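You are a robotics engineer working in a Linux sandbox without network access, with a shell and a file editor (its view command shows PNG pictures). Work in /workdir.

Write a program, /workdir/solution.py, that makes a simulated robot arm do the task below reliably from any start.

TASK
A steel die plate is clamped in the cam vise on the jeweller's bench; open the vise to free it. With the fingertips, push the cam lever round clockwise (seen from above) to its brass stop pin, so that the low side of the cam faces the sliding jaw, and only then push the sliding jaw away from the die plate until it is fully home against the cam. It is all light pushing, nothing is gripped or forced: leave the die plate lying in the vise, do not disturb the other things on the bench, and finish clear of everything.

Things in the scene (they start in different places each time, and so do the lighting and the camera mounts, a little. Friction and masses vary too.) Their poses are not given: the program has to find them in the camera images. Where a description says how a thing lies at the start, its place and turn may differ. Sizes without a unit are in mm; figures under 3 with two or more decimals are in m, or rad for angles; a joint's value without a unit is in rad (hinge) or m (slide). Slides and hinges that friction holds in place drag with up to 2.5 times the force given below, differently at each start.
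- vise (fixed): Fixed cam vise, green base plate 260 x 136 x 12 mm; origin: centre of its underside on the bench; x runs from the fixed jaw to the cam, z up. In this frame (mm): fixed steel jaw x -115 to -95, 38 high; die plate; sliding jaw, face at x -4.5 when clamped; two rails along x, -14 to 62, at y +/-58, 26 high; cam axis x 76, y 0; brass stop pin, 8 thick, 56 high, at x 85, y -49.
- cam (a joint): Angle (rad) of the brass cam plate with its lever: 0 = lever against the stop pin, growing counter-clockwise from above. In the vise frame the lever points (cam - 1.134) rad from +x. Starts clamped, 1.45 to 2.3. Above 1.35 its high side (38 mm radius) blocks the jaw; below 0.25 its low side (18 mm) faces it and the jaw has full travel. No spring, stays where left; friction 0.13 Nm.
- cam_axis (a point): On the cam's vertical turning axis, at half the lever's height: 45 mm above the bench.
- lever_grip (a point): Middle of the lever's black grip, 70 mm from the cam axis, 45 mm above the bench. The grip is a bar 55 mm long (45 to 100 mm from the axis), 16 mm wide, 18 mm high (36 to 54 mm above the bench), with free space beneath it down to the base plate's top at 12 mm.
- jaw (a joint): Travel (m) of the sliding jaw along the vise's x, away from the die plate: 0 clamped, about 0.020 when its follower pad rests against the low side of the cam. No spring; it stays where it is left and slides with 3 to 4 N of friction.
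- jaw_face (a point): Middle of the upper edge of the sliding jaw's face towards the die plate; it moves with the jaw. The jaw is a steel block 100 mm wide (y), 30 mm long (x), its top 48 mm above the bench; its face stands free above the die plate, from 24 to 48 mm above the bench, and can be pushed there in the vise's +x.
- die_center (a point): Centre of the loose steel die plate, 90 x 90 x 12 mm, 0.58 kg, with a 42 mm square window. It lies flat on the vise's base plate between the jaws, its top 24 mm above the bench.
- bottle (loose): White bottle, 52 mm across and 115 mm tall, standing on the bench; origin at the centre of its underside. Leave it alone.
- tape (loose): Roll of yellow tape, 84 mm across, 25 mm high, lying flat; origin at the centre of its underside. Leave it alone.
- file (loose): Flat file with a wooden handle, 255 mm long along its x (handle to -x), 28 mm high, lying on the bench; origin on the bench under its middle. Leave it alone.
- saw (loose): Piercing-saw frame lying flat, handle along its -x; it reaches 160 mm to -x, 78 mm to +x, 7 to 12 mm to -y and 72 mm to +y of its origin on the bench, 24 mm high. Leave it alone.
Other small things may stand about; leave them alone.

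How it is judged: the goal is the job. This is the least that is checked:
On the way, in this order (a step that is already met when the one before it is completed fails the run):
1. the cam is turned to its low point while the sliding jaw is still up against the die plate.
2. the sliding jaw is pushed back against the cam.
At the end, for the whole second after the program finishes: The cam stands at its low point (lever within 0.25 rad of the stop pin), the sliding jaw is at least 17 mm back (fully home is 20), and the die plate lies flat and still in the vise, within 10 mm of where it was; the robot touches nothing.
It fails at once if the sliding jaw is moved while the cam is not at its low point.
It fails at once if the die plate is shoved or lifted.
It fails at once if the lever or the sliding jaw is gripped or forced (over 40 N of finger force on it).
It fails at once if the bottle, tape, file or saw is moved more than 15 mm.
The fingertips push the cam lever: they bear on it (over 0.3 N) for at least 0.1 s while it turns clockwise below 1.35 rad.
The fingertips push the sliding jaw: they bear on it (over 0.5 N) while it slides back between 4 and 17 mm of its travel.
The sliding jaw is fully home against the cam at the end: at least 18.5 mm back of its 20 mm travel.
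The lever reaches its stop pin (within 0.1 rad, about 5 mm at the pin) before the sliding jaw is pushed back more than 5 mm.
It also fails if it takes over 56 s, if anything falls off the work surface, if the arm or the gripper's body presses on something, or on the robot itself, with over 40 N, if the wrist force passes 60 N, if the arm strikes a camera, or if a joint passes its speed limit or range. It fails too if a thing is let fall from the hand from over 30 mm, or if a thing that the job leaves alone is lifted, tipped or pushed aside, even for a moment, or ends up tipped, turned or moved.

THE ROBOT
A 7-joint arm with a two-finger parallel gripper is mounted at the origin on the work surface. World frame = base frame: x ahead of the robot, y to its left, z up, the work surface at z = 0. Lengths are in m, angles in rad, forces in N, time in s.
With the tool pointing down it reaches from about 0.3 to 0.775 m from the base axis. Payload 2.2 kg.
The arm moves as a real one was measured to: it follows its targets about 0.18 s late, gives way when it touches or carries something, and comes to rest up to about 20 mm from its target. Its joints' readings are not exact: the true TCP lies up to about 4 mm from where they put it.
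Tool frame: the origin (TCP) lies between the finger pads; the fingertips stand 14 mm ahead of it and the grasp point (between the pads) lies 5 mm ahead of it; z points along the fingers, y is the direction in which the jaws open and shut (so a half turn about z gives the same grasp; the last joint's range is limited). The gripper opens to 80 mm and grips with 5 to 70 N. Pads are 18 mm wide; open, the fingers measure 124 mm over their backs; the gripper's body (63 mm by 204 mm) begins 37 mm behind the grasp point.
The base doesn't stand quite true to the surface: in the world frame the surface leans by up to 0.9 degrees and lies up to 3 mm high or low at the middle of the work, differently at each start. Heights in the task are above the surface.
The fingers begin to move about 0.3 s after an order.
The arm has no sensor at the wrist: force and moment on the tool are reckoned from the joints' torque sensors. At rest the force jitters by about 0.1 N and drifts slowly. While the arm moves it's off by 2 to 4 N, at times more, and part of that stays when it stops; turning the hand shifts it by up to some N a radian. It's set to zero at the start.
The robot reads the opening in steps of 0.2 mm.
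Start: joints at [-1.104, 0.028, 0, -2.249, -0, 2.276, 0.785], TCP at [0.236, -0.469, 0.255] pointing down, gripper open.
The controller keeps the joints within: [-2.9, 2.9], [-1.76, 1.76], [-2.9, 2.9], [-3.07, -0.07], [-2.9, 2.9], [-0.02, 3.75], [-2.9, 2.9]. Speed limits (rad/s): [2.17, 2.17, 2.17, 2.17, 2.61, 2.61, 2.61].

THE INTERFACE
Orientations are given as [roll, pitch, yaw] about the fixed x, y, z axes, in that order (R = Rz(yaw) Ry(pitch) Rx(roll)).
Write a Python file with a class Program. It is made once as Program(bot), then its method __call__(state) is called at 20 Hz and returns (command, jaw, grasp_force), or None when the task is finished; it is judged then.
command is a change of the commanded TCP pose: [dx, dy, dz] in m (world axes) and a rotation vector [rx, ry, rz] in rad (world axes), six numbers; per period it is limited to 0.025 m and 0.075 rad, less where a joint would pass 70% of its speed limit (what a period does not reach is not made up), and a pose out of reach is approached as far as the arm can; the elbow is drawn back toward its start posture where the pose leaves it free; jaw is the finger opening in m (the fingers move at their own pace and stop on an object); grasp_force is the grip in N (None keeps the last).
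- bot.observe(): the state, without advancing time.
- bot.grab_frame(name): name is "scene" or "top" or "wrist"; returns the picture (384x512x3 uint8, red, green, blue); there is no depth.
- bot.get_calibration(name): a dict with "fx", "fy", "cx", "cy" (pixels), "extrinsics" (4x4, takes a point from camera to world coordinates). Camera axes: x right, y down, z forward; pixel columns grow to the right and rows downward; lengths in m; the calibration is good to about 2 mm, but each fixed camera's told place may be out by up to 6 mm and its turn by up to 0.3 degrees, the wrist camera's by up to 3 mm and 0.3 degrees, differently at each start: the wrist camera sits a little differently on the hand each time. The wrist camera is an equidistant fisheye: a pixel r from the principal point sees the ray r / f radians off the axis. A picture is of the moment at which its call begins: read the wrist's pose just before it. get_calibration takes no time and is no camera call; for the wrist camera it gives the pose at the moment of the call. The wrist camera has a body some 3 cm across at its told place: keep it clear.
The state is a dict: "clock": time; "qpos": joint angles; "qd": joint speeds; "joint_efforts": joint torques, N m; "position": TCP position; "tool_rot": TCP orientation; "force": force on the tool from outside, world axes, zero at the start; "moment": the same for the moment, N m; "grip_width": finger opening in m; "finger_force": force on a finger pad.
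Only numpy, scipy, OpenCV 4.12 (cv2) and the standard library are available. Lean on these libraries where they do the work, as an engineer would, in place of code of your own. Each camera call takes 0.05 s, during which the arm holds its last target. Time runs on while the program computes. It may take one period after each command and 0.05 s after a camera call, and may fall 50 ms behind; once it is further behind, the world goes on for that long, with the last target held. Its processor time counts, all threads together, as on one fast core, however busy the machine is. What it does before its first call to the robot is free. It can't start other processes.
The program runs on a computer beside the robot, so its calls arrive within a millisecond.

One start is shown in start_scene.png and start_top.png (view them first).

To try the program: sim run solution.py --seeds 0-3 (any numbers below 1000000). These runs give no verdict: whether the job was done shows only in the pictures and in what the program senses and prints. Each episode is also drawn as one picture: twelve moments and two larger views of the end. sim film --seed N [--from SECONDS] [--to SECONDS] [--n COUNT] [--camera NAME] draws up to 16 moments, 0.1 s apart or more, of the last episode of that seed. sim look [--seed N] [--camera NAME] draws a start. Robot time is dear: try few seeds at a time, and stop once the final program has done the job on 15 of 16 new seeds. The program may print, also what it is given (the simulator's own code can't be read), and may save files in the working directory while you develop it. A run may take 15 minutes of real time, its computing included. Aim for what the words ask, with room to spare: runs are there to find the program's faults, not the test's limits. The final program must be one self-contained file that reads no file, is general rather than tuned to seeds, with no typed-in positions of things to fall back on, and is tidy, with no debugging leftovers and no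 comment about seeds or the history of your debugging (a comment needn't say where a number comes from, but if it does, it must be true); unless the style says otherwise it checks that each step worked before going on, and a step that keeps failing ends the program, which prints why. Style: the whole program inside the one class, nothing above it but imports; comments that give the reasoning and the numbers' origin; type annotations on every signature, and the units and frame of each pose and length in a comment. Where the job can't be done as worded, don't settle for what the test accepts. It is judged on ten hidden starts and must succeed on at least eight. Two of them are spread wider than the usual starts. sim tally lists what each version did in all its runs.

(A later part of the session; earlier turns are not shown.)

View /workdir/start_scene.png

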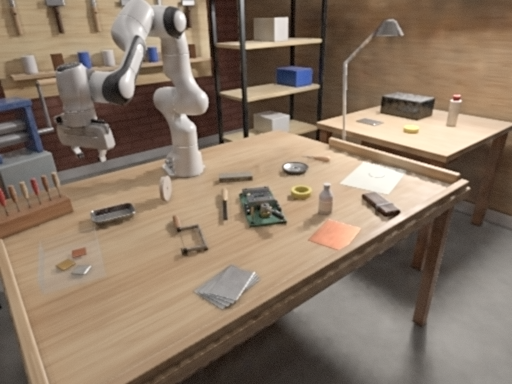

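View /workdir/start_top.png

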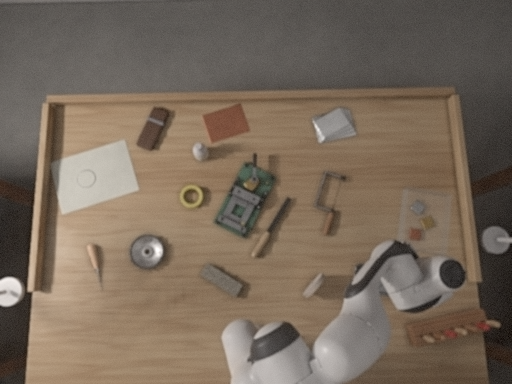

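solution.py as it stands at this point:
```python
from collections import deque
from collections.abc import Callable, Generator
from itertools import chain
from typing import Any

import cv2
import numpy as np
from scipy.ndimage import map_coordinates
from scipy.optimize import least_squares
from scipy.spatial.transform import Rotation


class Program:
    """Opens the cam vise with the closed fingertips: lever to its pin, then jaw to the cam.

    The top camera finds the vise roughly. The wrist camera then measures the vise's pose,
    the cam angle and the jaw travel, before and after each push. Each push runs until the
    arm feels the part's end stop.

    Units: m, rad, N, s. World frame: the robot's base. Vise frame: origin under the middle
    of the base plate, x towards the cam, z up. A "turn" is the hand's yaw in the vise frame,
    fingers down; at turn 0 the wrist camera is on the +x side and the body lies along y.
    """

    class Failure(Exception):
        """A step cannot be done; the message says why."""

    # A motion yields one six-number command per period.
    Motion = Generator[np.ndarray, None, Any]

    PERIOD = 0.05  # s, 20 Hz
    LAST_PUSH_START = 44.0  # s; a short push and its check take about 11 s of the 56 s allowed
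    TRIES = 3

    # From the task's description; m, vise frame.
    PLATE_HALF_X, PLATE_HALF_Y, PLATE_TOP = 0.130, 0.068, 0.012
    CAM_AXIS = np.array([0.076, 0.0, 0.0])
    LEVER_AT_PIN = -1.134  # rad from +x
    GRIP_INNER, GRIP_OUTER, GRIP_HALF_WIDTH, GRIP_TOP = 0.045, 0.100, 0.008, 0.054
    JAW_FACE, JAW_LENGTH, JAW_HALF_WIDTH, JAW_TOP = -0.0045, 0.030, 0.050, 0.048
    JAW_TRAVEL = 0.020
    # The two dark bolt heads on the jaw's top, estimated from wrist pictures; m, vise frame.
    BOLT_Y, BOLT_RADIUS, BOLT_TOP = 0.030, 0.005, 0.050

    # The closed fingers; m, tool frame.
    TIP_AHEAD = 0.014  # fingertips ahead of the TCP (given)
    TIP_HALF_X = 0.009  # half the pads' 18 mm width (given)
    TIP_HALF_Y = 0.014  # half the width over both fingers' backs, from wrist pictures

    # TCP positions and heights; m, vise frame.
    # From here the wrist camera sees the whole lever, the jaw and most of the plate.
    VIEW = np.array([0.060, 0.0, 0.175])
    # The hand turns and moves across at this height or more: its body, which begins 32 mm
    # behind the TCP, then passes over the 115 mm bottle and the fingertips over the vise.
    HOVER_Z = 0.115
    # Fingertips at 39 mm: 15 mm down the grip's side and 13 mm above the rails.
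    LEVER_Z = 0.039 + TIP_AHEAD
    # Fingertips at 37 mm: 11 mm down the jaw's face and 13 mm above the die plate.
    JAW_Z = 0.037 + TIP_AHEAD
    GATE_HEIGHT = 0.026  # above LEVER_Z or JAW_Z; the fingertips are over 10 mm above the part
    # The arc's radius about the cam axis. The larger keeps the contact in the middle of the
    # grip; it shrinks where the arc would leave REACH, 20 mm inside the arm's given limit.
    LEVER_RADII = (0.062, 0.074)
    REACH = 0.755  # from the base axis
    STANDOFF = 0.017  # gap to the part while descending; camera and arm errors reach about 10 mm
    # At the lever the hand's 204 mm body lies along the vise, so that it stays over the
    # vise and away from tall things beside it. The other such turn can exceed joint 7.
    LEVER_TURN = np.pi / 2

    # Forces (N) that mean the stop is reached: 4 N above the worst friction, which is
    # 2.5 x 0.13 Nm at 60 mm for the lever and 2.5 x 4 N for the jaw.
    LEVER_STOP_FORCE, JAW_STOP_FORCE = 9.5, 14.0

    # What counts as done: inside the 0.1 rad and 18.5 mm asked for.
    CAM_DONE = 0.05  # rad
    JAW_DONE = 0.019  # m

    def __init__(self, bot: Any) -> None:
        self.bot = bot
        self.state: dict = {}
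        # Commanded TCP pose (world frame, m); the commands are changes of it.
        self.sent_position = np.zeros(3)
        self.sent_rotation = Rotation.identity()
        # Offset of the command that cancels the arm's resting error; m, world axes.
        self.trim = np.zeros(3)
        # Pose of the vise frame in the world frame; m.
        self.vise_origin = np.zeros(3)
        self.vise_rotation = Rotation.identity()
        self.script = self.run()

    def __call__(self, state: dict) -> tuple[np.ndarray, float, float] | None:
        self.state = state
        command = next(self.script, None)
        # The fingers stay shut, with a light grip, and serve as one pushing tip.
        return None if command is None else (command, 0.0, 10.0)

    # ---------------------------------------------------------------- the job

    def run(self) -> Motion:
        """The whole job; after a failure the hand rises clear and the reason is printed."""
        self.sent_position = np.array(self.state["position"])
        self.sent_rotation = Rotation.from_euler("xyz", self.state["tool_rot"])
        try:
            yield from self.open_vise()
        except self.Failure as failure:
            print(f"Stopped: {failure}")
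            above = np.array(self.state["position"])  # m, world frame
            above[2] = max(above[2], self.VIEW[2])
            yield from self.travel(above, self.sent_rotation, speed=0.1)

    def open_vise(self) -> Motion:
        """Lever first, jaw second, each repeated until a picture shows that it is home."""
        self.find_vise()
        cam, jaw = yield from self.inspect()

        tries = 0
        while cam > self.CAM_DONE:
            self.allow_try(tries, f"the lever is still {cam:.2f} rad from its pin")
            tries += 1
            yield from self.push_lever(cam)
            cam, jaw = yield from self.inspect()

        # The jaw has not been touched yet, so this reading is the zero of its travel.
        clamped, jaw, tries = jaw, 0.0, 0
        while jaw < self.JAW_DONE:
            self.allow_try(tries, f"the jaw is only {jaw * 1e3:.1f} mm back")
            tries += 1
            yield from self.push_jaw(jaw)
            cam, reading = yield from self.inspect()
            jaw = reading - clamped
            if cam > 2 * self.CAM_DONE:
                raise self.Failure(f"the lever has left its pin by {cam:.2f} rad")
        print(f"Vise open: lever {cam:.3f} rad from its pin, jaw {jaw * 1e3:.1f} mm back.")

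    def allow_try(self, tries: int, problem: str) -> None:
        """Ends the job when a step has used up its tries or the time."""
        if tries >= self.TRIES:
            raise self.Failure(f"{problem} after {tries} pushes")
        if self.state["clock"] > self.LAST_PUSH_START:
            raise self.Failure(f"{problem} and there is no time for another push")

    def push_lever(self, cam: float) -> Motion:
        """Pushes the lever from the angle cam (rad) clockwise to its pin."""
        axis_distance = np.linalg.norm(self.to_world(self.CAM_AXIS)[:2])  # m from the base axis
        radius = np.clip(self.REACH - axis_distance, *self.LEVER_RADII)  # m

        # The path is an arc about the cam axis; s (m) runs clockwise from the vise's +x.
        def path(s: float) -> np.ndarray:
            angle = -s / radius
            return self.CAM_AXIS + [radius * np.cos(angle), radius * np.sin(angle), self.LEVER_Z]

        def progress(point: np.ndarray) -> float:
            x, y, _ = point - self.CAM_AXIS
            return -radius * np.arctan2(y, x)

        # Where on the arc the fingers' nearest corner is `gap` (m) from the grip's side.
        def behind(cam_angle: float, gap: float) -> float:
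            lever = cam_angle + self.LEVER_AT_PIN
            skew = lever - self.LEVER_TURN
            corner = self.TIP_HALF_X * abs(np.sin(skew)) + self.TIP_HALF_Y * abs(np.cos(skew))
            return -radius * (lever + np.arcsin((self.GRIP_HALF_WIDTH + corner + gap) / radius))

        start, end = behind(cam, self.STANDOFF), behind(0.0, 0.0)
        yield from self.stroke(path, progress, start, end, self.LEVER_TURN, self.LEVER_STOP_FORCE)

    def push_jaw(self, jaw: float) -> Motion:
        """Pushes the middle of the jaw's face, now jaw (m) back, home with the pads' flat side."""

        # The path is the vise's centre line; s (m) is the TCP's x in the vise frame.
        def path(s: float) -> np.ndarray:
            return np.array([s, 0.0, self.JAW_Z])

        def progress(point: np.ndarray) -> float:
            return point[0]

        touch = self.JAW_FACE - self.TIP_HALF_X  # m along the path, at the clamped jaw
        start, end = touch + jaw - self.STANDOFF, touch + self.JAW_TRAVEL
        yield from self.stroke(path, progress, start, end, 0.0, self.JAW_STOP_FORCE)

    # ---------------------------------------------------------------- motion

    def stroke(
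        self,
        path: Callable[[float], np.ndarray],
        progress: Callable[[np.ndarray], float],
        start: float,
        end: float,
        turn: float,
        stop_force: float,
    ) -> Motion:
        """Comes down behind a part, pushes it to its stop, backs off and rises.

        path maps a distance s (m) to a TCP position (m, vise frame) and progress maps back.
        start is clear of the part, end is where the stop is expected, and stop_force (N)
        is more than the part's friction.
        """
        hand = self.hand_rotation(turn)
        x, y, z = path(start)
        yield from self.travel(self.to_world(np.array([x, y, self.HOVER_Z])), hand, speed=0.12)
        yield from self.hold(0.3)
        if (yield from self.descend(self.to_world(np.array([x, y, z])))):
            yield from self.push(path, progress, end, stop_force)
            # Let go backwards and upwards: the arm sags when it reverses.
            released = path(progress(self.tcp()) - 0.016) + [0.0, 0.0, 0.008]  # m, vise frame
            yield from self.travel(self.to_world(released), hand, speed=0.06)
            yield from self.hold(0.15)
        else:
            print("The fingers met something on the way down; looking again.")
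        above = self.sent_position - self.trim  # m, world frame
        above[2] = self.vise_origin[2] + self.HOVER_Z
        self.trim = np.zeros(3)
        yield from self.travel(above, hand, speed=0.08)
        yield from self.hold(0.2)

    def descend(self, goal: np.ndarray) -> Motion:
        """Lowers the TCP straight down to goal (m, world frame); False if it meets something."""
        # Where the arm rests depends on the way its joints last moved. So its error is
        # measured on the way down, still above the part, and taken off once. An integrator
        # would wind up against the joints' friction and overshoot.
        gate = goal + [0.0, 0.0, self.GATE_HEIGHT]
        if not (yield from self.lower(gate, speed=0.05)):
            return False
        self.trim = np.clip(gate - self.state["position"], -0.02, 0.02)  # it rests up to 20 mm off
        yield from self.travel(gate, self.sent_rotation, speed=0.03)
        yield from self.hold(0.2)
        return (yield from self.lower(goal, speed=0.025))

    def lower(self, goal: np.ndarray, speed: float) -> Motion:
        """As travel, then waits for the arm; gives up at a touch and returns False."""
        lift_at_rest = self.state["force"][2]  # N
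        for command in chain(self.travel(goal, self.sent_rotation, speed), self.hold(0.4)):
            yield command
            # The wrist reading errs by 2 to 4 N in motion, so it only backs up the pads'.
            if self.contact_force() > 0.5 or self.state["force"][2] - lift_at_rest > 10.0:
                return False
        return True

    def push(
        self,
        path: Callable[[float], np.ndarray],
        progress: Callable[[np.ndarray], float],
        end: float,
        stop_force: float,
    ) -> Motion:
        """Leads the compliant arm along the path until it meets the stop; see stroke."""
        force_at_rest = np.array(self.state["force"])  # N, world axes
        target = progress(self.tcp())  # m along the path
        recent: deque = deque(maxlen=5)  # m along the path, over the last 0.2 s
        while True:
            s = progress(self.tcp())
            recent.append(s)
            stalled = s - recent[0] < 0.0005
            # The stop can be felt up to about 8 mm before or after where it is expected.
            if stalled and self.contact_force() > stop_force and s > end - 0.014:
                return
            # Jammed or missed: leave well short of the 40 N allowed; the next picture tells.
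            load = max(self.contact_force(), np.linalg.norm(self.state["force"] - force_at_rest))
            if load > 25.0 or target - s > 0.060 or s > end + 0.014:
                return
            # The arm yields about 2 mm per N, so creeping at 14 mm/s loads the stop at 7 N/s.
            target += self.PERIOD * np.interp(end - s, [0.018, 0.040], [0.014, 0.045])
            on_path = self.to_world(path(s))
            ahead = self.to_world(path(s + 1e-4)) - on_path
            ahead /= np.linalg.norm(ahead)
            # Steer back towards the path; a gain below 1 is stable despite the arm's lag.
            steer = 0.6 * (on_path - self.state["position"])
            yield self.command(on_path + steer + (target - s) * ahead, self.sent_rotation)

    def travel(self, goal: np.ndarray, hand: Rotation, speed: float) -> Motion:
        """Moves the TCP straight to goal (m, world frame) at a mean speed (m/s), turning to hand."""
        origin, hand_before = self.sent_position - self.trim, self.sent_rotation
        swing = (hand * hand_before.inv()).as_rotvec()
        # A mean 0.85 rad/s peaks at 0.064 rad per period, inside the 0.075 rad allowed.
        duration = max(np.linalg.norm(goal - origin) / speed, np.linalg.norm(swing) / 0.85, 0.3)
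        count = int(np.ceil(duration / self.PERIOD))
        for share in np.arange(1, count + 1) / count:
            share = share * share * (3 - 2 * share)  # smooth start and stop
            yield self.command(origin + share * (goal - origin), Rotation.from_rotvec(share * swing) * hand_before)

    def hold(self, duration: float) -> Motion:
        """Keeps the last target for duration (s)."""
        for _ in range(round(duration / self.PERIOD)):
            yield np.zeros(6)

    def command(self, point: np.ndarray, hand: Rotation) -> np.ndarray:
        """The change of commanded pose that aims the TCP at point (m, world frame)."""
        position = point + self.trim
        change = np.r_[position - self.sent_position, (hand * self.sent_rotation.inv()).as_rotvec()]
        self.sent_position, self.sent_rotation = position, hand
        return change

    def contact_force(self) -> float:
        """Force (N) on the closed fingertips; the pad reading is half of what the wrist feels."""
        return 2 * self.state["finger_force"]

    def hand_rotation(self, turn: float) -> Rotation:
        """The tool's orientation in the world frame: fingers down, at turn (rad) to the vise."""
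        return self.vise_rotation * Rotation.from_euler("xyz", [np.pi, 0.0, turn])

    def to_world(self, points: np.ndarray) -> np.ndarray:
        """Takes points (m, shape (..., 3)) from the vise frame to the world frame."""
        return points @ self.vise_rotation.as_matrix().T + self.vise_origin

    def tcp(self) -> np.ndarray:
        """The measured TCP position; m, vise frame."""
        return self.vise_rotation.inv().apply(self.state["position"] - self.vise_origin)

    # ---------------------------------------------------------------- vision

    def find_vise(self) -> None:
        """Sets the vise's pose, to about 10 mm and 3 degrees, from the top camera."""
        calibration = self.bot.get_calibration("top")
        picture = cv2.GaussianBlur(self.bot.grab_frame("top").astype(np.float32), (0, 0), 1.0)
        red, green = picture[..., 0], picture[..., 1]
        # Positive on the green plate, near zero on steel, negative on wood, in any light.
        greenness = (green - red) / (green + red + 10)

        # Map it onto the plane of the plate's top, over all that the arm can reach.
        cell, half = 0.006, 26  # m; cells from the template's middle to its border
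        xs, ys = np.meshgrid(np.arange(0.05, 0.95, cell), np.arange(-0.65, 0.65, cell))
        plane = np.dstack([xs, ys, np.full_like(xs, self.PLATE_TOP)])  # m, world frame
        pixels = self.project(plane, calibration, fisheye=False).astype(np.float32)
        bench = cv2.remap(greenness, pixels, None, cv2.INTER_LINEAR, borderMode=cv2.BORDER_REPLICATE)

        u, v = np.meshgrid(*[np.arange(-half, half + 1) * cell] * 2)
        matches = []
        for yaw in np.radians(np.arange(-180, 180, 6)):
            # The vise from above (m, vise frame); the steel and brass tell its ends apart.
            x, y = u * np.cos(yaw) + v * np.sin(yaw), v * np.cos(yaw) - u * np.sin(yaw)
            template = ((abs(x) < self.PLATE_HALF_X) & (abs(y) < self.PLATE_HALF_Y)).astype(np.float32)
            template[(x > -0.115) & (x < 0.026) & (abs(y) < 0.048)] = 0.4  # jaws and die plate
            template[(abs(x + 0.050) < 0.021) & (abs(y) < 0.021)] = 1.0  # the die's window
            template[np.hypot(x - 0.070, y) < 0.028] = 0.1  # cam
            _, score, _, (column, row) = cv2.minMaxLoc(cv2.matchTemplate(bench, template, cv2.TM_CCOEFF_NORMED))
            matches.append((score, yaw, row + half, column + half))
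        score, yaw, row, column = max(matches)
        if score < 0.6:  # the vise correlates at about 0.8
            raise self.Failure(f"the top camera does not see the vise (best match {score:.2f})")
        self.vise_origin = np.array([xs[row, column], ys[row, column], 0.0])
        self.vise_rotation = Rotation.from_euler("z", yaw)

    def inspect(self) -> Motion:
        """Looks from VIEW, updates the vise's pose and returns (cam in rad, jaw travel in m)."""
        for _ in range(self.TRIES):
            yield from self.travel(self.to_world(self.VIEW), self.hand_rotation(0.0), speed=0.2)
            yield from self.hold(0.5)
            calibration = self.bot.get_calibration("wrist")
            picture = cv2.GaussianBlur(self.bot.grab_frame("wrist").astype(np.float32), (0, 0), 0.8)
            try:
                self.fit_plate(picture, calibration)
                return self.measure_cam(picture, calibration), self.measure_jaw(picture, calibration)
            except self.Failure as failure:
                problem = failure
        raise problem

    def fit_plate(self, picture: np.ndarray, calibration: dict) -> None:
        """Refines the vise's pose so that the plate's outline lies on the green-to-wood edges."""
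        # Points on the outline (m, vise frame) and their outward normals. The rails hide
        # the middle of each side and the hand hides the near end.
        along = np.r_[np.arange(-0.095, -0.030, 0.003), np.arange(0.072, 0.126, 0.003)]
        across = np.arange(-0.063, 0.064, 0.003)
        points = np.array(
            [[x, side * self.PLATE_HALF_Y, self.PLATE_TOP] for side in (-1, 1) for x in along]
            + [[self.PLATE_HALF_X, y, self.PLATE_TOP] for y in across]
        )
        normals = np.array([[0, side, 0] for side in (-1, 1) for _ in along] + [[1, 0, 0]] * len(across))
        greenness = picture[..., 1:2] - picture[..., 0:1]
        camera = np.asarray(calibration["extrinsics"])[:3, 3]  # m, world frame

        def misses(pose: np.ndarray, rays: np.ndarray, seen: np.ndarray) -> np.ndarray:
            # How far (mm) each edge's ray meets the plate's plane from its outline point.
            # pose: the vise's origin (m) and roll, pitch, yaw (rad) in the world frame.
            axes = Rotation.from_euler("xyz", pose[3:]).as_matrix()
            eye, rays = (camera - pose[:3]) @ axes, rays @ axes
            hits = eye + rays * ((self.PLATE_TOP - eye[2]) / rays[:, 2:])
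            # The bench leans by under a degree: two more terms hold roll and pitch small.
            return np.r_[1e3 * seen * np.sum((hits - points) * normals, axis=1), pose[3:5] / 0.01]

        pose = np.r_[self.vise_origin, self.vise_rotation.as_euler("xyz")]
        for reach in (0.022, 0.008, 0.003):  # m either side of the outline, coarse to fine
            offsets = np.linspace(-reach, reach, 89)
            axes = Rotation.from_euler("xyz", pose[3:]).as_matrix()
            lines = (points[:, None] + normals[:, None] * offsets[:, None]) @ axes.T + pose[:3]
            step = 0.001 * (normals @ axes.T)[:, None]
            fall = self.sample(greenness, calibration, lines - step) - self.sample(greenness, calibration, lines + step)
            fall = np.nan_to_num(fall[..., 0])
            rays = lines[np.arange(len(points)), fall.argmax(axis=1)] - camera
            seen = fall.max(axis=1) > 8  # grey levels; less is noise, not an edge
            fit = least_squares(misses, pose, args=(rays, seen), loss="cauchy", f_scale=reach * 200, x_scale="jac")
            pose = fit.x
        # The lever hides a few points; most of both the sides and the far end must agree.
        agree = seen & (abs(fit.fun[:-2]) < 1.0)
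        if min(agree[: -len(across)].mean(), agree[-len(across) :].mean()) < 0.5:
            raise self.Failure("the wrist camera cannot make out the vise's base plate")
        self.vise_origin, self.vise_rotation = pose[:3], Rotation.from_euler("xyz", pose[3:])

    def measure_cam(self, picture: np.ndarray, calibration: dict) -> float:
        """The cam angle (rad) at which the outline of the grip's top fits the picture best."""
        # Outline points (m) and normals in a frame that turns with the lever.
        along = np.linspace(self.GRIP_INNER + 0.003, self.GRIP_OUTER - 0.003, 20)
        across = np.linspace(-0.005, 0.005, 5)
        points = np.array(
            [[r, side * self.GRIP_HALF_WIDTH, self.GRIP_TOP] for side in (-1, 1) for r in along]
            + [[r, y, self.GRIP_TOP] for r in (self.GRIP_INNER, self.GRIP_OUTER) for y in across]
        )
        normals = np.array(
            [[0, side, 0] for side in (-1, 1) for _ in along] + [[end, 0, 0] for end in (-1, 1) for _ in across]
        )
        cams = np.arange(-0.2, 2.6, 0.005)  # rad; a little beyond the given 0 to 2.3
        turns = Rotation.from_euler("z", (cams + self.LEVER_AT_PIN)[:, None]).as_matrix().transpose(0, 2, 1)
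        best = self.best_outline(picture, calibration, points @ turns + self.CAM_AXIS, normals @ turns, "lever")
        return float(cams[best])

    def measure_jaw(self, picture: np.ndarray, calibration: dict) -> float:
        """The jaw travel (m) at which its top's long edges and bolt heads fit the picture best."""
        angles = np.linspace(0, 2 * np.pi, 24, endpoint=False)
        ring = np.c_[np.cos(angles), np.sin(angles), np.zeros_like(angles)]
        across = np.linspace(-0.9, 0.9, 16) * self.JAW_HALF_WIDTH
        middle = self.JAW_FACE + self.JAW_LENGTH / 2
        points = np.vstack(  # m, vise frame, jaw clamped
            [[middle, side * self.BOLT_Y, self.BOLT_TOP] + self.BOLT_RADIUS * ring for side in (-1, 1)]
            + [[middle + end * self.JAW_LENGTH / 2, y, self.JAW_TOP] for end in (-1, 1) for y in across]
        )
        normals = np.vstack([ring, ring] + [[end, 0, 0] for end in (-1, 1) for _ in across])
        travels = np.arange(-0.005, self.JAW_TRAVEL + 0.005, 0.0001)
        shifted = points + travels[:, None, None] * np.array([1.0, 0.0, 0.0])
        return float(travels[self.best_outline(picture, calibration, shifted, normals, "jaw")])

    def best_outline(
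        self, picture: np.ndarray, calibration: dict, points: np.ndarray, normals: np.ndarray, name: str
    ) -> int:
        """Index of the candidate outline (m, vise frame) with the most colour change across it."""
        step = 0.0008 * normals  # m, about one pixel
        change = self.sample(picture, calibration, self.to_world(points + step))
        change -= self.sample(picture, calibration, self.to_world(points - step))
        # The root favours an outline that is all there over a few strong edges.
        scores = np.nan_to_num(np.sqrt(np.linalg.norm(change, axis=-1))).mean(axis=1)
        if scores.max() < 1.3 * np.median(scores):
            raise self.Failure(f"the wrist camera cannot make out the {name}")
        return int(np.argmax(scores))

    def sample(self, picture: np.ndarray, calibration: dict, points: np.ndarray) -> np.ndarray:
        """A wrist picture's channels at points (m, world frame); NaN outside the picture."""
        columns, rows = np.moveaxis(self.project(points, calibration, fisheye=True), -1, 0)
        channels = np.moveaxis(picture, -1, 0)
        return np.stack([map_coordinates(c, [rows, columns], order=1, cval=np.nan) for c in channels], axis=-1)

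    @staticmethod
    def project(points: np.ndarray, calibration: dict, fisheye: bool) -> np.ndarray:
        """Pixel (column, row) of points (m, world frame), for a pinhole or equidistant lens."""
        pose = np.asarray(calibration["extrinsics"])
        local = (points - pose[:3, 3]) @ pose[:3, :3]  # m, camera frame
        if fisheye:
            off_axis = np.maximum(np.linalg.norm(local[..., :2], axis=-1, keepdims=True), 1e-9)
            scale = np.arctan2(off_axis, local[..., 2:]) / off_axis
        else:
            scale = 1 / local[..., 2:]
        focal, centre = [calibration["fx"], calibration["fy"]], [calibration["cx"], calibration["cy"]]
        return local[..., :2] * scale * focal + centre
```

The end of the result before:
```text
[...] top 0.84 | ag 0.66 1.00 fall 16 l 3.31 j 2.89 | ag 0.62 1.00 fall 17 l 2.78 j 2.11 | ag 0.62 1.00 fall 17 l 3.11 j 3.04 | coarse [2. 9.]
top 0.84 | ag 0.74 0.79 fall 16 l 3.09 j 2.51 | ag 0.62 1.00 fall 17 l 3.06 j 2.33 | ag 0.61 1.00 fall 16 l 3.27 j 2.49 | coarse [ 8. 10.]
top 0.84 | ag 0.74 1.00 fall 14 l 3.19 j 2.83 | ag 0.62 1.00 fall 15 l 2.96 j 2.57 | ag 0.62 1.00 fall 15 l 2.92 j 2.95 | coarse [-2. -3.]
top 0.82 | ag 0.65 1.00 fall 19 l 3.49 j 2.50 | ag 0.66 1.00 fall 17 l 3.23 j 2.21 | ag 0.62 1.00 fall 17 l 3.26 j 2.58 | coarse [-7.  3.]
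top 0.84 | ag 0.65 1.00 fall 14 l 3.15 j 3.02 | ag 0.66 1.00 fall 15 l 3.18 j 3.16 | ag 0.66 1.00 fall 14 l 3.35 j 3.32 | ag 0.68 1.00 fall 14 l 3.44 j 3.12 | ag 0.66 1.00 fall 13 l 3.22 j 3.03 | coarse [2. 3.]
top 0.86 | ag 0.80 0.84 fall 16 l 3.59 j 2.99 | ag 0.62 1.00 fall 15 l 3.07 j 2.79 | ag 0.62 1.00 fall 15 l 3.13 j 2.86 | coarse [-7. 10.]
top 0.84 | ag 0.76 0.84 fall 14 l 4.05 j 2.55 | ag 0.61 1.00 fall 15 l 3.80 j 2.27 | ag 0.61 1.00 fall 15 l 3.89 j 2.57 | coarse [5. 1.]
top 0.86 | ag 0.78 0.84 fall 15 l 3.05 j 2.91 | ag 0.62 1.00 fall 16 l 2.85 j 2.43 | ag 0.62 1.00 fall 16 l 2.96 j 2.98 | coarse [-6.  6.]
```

```bash
cd /workdir; sed -e "s/print(f'ag .*,end=' ')\\\\n        if min/print(''.join('#' if a else ('x' if s else '.') for a,s in zip(agree,seen)),np.percentile(fall.max(axis=1)[agree],[5,50]).round(0),np.percentile(fall.max(axis=1)[~agree],[50,90]).round(0))\\\\n        if min/" marg.py > marg2.py; python3 marg2.py 9 | sed -e 's/^.*| //' | cut -c1-170
```

```text
########################################.................#######################################################.........## [11. 17.] [3. 4.]
###########################........#####......................############################################################# [12. 17.] [1. 6.]
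############################.......#####......................############################################################# [12. 19.] [1. 4.]
coarse [3. 3.]
########################################...................#########........############################################### [12. 17.] [0. 2.]
##########################........######......................############################################################# [14. 18.] [1. 3.]
############################........####......................############################################################# [15. 19.] [1. 3.]
coarse [2. 9.]
########################################.....................#################################################.........#### [12. 17.] [1. 4.]
############################........####......................############################################################# [11. 18.] [1. 3.]
############################.........###......................############################################################# [11. 17.] [1. 4.]
coarse [ 8. 10.]
########################################..............###################.......########################################### [10. 16.] [3. 5.]
###########################........#####......................############################################################# [10. 19.] [1. 5.]
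###########################........#####......................############################################################# [10. 18.] [1. 4.]
coarse [-2. -3.]
########################################.....................########.......############################################### [13. 20.] [0. 2.]
############################.......#####....................############################################################### [13. 23.] [1. 4.]
############################........####......................############################################################# [13. 22.] [1. 2.]
coarse [-7.  3.]
########################################....................############........########################################### [11. 15.] [1. 4.]
#################################..........................x############################################################### [11. 16.] [1. 5.]
###########################........#####..................x################################################################ [11. 16.] [1. 6.]
############################........####..................################################################################# [11. 15.] [2. 5.]
############################........####...................################################################################ [11. 15.] [2. 4.]
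coarse [2. 3.]
########################################................###################################################.......######### [12. 19.] [2. 6.]
###########################........#####......................############################################################# [12. 24.] [1. 3.]
############################........####......................############################################################# [11. 23.] [1. 4.]
coarse [-7. 10.]
########################################...................###################################################.......###### [12. 16.] [0. 4.]
###########################.........####......................############################################################# [12. 19.] [1. 4.]
############################.........###......................############################################################# [12. 19.] [2. 3.]
coarse [5. 1.]
########################################..................#################################################.......######### [13. 17.] [3. 5.]
###########################........#####......................############################################################# [13. 20.] [1. 4.]
############################........####......................############################################################# [12. 20.] [1. 4.]
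coarse [-6.  6.]
```

```bash
cd /workdir; python3 - <<'E'
s=open('solution.py').read()
def rep(a,b):
    global s
    assert s.count(a)==1,a
    s=s.replace(a,b)
rep("> 8  # grey levels; less is noise, not an edge","> 6  # grey levels; the edge gives 10 to 25, noise up to 6")
rep("        # The lever hides a few points; most of both the sides and the far end must agree.\n","        # Lever and fingers hide up to three quarters of one side. Still, each of the three\n        # edges needs some points within 1 mm of the fit, and so does half of the whole.\n")
rep("        if min(agree[: -len(across)].mean(), agree[-len(across) :].mean()) < 0.5:\n","        if agree.mean() < 0.5 or min(edge.sum() for edge in np.split(agree, [len(along), 2 * len(along)])) < 5:\n")
open('solution.py','w').write(s)
E
cat > die.py <<'E'
import pickle,glob,numpy as np,cv2
from solution import Program
class B:
    def get_calibration(s,n): return s.f[2]
    def grab_frame(s,n): return s.f[1]
cols=[]
for fn in sorted(glob.glob('data/run*'))[-7:]:
    log,fr=pickle.load(open(fn,'rb')); b=B(); p=Program(b); b.f=fr[0]; p.find_vise(); c=[]
    for f in (fr[1],fr[-1]):
        p.fit_plate(cv2.GaussianBlur(f[1].astype(np.float32),(0,0),.8),f[2])
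        Y,X=np.meshgrid(np.arange(.06,-.06,-.0005),np.arange(.02,-.11,-.0005))
        o=np.nan_to_num(p.sample(f[1].astype(np.float32),f[2],p.to_world(np.dstack([X,Y,X*0+.024])))).astype(np.uint8)[...,::-1].copy()
        cv2.rectangle(o,(30,50),(210,230),(0,0,255)); cv2.rectangle(o,(78,98),(162,182),(0,0,255)); c.append(o)
    cols.append(np.vstack(c))
cv2.imwrite('m.png',np.hstack(cols))
E
python3 die.py; awk 'length>120' solution.py; sim run solution.py --seeds 1000-1007
```

View /workdir/m.png

```text
seed 1000: ran (30.6 s)
  peaks (forces smoothed over 0.04 s; joint_speed as a share of its limit): {'wrist_N': 15.9, 'joint_speed': 0.51}
  printed:
    Vise open: lever 0.000 rad from its pin, jaw 20.4 mm back.
seed 1001: ran (31.3 s)
  peaks (forces smoothed over 0.04 s; joint_speed as a share of its limit): {'wrist_N': 15.44, 'joint_speed': 0.46}
  printed:
    Vise open: lever 0.005 rad from its pin, jaw 20.8 mm back.
seed 1002: ran (29.65 s)
  peaks (forces smoothed over 0.04 s; joint_speed as a share of its limit): {'wrist_N': 15.91, 'joint_speed': 0.51}
  printed:
    Vise open: lever 0.005 rad from its pin, jaw 20.8 mm back.
seed 1003: ran (30.9 s)
  peaks (forces smoothed over 0.04 s; joint_speed as a share of its limit): {'wrist_N': 16.08, 'joint_speed': 0.5}
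  printed:
    Vise open: lever 0.005 rad from its pin, jaw 20.9 mm back.
seed 1004: ran (29.75 s)
  peaks (forces smoothed over 0.04 s; joint_speed as a share of its limit): {'wrist_N': 15.46, 'joint_speed': 0.48}
  printed:
    Vise open: lever 0.005 rad from its pin, jaw 20.4 mm back.
seed 1005: ran (30.7 s)
  peaks (forces smoothed over 0.04 s; joint_speed as a share of its limit): {'wrist_N': 15.72, 'joint_speed': 0.51}
  printed:
    Vise open: lever 0.005 rad from its pin, jaw 20.7 mm back.
seed 1006: ran (30.45 s)
  peaks (forces smoothed over 0.04 s; joint_speed as a share of its limit): {'wrist_N': 15.64, 'joint_speed': 0.5}
  printed:
    Vise open: lever 0.005 rad from its pin, jaw 20.7 mm back.
seed 1007: ran (31.8 s)
  peaks (forces smoothed over 0.04 s; joint_speed as a share of its limit): {'wrist_N': 15.66, 'joint_speed': 0.48}
  printed:
    Vise open: lever 0.005 rad from its pin, jaw 20.8 mm back.
seed 1000 drawn, picture: /workdir/pics/film_21_1000.png
seed 1001 drawn, picture: /workdir/pics/film_21_1001.png
seed 1002 drawn, picture: /workdir/pics/film_21_1002.png
seed 1003 drawn, picture: /workdir/pics/film_21_1003.png
seed 1004 drawn, picture: /workdir/pics/film_21_1004.png
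seed 1005 drawn, picture: /workdir/pics/film_21_1005.png
seed 1006 drawn, picture: /workdir/pics/film_21_1006.png
seed 1007 drawn, picture: /workdir/pics/film_21_1007.png
8 run
Traceback (most recent call last):
  File "/workdir/die.py", line 10, in <module>
    p.fit_plate(cv2.GaussianBlur(f[1].astype(np.float32),(0,0),.8),f[2])
    ~~~~~~~~~~~^^^^^^^^^^^^^^^^^^^^^^^^^^^^^^^^^^^^^^^^^^^^^^^^^^^^^^^^^
  File "/workdir/solution.py", line 395, in fit_plate
    raise self.Failure("the wrist camera cannot make out the vise's base plate")
solution.Program.Failure: the wrist camera cannot make out the vise's base plate
```

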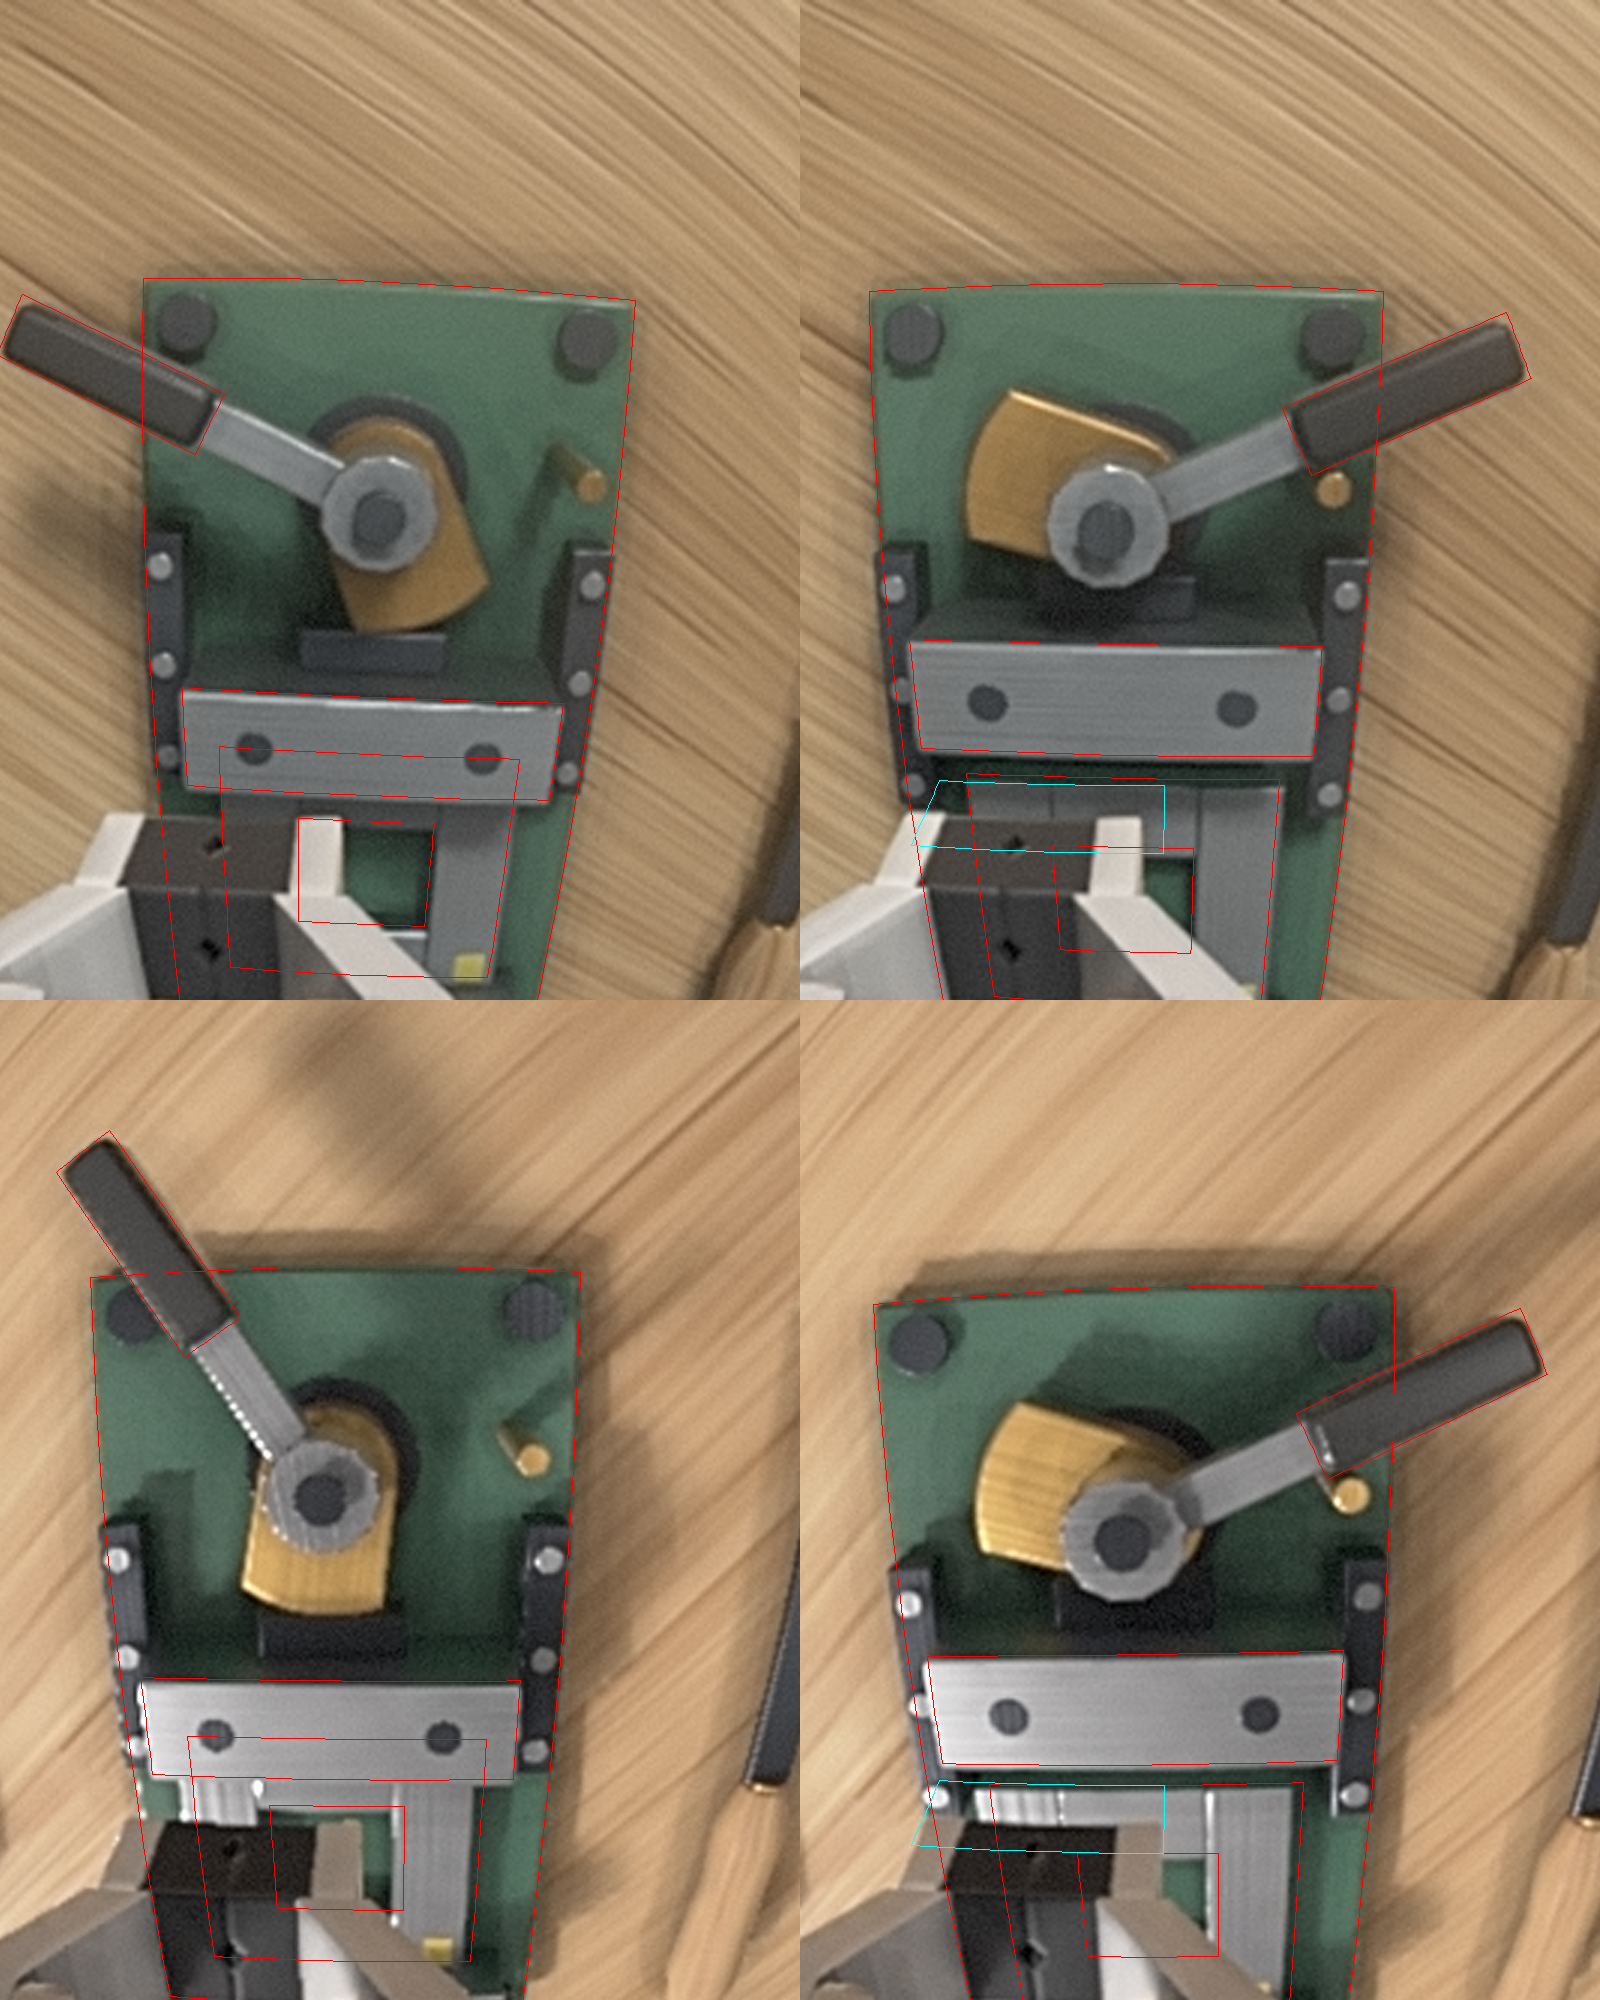

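```bash
cd /workdir; cat > stress.py <<'E'
import pickle,glob,numpy as np,cv2,sys,time
from scipy.spatial.transform import Rotation as Ro
from solution import Program
class B:
    def get_calibration(s,n): return s.f[2]
    def grab_frame(s,n): return s.f[1]
rng=np.random.default_rng(0); tot=bad=wrong=0; T=[]
for fn in sorted(glob.glob('data/run*')):
    log,fr=pickle.load(open(fn,'rb')); b=B(); p=Program(b); b.f=fr[0]; p.find_vise(); c0=(p.vise_origin.copy(),p.vise_rotation)
    for k,f in enumerate(fr[1:]):
        pic=cv2.GaussianBlur(f[1].astype(np.float32),(0,0),.8); R=[]; nf=0
        for i in range(25):
            if i==0: p.vise_origin,p.vise_rotation=c0[0].copy(),c0[1]
            else: p.vise_origin=c0[0]+rng.uniform(-.007,.007,3)*[1,1,0]; p.vise_rotation=Ro.from_euler('z',rng.uniform(-.04,.04))*c0[1]
            t=time.process_time()
            try: p.fit_plate(pic*(1 if i%2==0 else rng.uniform(.65,1)),f[2]); R.append(p.to_world(p.CAM_AXIS))
            except p.Failure: nf+=1; print('  fail',i,end='')
            T.append(time.process_time()-t)
        d=np.abs(np.array(R)-np.median(R,0)).max(1)*1e3; tot+=25; bad+=nf; wrong+=(d>2).sum()
        if nf or d.max()>1: print(' ',fn,k,nf,d.max().round(1))
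print(tot,bad,wrong,np.mean(T),np.max(T))
E
python3 stress.py
```

```text
  fail 8  fail 10  data/run_1799221353739.pkl 0 2 0.2
  fail 7  fail 9  fail 23  data/run_1799221353739.pkl 1 3 0.0
  fail 21  data/run_1799221353739.pkl 2 1 0.1
  fail 0  fail 2  fail 4  fail 6  fail 10  fail 16  fail 18  fail 22  data/run_1799221589798.pkl 0 8 8.0
  data/run_1799221589798.pkl 2 0 10.2
  fail 1  data/run_1799221735601.pkl 2 1 37.8
  data/run_1799221768616.pkl 2 0 11.7
725 15 48 0.020718432565517236 0.0723276480000008
```

```bash
cd /workdir; python3 - <<'E'
s=open('solution.py').read()
a=s.index("        # Points on the outline (m, vise frame) and their outward normals."); b=s.index("    def measure_cam(")
s=s[:a]+'''        # Points on the outline (m, vise frame) and their outward normals. From VIEW the rails
        # hide the middle of each side, and the hand hides the near end and the near left side.
        left = np.arange(0.072, 0.126, 0.002)
        right = np.r_[np.arange(-0.095, -0.030, 0.003), left]
        far = np.arange(-0.063, 0.064, 0.003)
        points = np.array(
            [[x, self.PLATE_HALF_Y, self.PLATE_TOP] for x in left]
            + [[x, -self.PLATE_HALF_Y, self.PLATE_TOP] for x in right]
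            + [[self.PLATE_HALF_X, y, self.PLATE_TOP] for y in far]
        )
        edge_of_point = np.repeat([0, 1, 2], [len(left), len(right), len(far)])
        normals = np.array([[0, 1, 0], [0, -1, 0], [1, 0, 0]])[edge_of_point]
        greenness = picture[..., 1:2] - picture[..., 0:1]
        camera = np.asarray(calibration["extrinsics"])[:3, 3]  # m, world frame

        def misses(pose: np.ndarray, rays: np.ndarray, seen: np.ndarray) -> np.ndarray:
            # How far (mm) each edge's ray meets the plate's plane from its outline point.
            axes = Rotation.from_euler("xyz", pose[3:]).as_matrix()
            eye, rays = (camera - pose[:3]) @ axes, rays @ axes
            hits = eye + rays * ((self.PLATE_TOP - eye[2]) / rays[:, 2:])
            return 1e3 * seen * np.sum((hits - points) * normals, axis=1)

        def residuals(pose: np.ndarray, rays: np.ndarray, seen: np.ndarray, scatter: float) -> np.ndarray:
            # Misses count with a Cauchy loss, so that edges of other things drop out. The
            # bench lies within about 5 mm of z = 0 and 0.01 rad of level, which holds the
            # vise's height and lean while the scatter (mm) of the edges is still large.
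            miss = misses(pose, rays, seen) / scatter
            return np.r_[np.sign(miss) * np.sqrt(np.log1p(miss**2)), pose[2:5] / [0.005, 0.01, 0.01]]

        # The vise's origin (m) and its roll, pitch and yaw (rad) in the world frame.
        pose = np.r_[self.vise_origin, self.vise_rotation.as_euler("xyz")]
        for reach in (0.026, 0.012, 0.006, 0.003):  # m either side of the outline, coarse to fine
            offsets = np.linspace(-reach, reach, 89)
            axes = Rotation.from_euler("xyz", pose[3:]).as_matrix()
            lines = (points[:, None] + normals[:, None] * offsets[:, None]) @ axes.T + pose[:3]
            step = 0.001 * (normals @ axes.T)[:, None]
            fall = self.sample(greenness, calibration, lines - step) - self.sample(greenness, calibration, lines + step)
            fall = np.nan_to_num(fall[..., 0])
            rays = lines[np.arange(len(points)), fall.argmax(axis=1)] - camera
            # The plate's edge gives most of the points; under half its strength is noise.
            strength = fall.max(axis=1)
            seen = strength > 0.5 * np.median(strength)
            scatter = 1e3 * reach / 5
            pose = least_squares(residuals, pose, args=(rays, seen, scatter), x_scale="jac", max_nfev=20).x
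        # The lever can hide a third of an edge; most of the rest must lie within 1 mm.
        agree = seen & (abs(misses(pose, rays, seen)) < 1.0)
        if min(agree[edge_of_point == edge].mean() for edge in range(3)) < 0.35:
            raise self.Failure("the wrist camera cannot make out the vise's base plate")
        self.vise_origin, self.vise_rotation = pose[:3], Rotation.from_euler("xyz", pose[3:])

'''+s[b:]
s=s.replace("The lever can hide a third of an edge; most of the rest","The lever can hide nearly half of an edge; most of the rest")
open('solution.py','w').write(s)
E
python3 stress.py; sed -i 's/-.007,.007/-.012,.012/; s/-.04,.04/-.07,.07/' stress.py; python3 stress.py; cat > chk.py <<'E'
import pickle,glob,numpy as np,cv2
src=open('solution.py').read().replace("        if min(agree","        print([round(float(agree[edge_of_point==e].mean()),2) for e in range(3)],end=' ')\n        if min(agree")
exec(src); np.set_printoptions(suppress=True)
class B:
    def get_calibration(s,n): return s.f[2]
    def grab_frame(s,n): return s.f[1]
for fn in sorted(glob.glob('data/run*')):
    log,fr=pickle.load(open(fn,'rb')); b=B(); p=Program(b); b.f=fr[0]; p.find_vise()
    for f in fr[1:]:
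        pic=cv2.GaussianBlur(f[1].astype(np.float32),(0,0),.8); p.fit_plate(pic,f[2]); print((p.vise_origin*1e3).round(1),p.vise_rotation.as_euler('xyz').round(3),round(p.measure_cam(pic,f[2]),3),round(p.measure_jaw(pic,f[2])*1e3,1))
E
python3 chk.py; python3 die.py
```

View /workdir/m.png

```text
725 0 0 0.022297563533793134 0.0301503210000007
  fail 12  data/run_1799221800264.pkl 1 1 0.0
725 1 0 0.022676224260689624 0.04153941599999911
[1.0, 1.0, 0.79] [ 538.9 -137.7   -7.3] [-0.001 -0.007 -0.825] 1.72 -1.1
[1.0, 0.76, 1.0] [ 538.7 -137.3   -7.6] [-0.    -0.004 -0.825] 0.015 -1.2
[1.0, 0.76, 1.0] [ 538.7 -137.    -7.3] [-0.001 -0.006 -0.825] 0.015 19.5
[0.57, 1.0, 1.0] [425.9  -0.2  -2.6] [0.    0.007 0.563] 2.26 -1.2
[1.0, 0.76, 1.0] [425.9   0.7  -2.6] [-0.001  0.006  0.563] 0.01 -1.7
[1.0, 0.78, 1.0] [425.9   0.7  -3. ] [0.    0.006 0.564] 0.005 19.5
[1.0, 1.0, 0.77] [552.    6.2  -2.4] [-0.001 -0.007 -0.632] 1.685 -1.1
[1.0, 0.74, 1.0] [551.7   6.2  -2.4] [-0.    -0.004 -0.633] 0.01 -1.2
[1.0, 0.74, 1.0] [551.8   6.   -3.1] [-0.001 -0.006 -0.632] 0.005 19.2
[0.61, 1.0, 1.0] [424.5  97.   -3.4] [-0.001 -0.007 -0.135] 2.05 -1.1
[1.0, 0.74, 1.0] [424.3  97.5  -3.2] [-0.    -0.006 -0.134] 0.005 -1.2
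[1.0, 0.74, 1.0] [424.3  97.4  -3.6] [-0.001 -0.009 -0.134] 0.005 19.3
[0.57, 1.0, 1.0] [489.7  85.2  -1.5] [-0.     0.003  0.636] 2.23 -1.1
[1.0, 0.74, 1.0] [489.4  84.7  -1.8] [-0.     0.006  0.635] 0.01 -1.8
[1.0, 0.74, 1.0] [489.4  84.8  -1.7] [-0.     0.004  0.635] 0.01 19.3
[0.54, 1.0, 1.0] [ 582.2 -124.8   -1.4] [-0.001 -0.003 -0.299] 2.08 -1.0
[1.0, 0.76, 1.0] [ 581.4 -125.3   -1.3] [ 0.    -0.002 -0.299] 0.205 -1.2
[1.0, 0.76, 1.0] [ 581.4 -125.5   -1.4] [ 0.    -0.002 -0.299] 0.015 -1.4
[1.0, 0.76, 1.0] [ 581.6 -125.2   -1.3] [-0.001  0.001 -0.299] 0.01 -1.3
[1.0, 0.76, 1.0] [ 581.7 -125.2   -1.4] [-0.001 -0.001 -0.299] 0.01 19.5
[1.0, 1.0, 0.84] [573.2  78.4  -0.4] [-0.001 -0.015 -0.57 ] 1.51 -1.1
[1.0, 0.64, 1.0] [572.9  78.6  -0.1] [-0.    -0.013 -0.57 ] 0.0 -1.0
[1.0, 0.66, 1.0] [573.1  78.5   0. ] [-0.001 -0.01  -0.57 ] -0.005 19.3
[1.0, 1.0, 0.84] [ 404.6 -141.7   -2.7] [-0.     0.     0.387] 1.63 -1.3
[1.0, 0.7, 1.0] [ 404.7 -141.2   -3.1] [-0.     0.001  0.386] 0.01 -1.9
[1.0, 0.68, 1.0] [ 404.7 -141.2   -3. ] [-0.     0.001  0.387] 0.005 19.1
[1.0, 1.0, 0.84] [421.8 184.   -3. ] [-0.002 -0.013  0.225] 1.535 -1.2
[1.0, 0.74, 1.0] [421.9 184.4  -3.2] [-0.    -0.011  0.224] 0.005 -1.5
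[1.0, 0.74, 1.0] [421.8 184.5  -3.1] [-0.001 -0.01   0.224] 0.0 19.3
```

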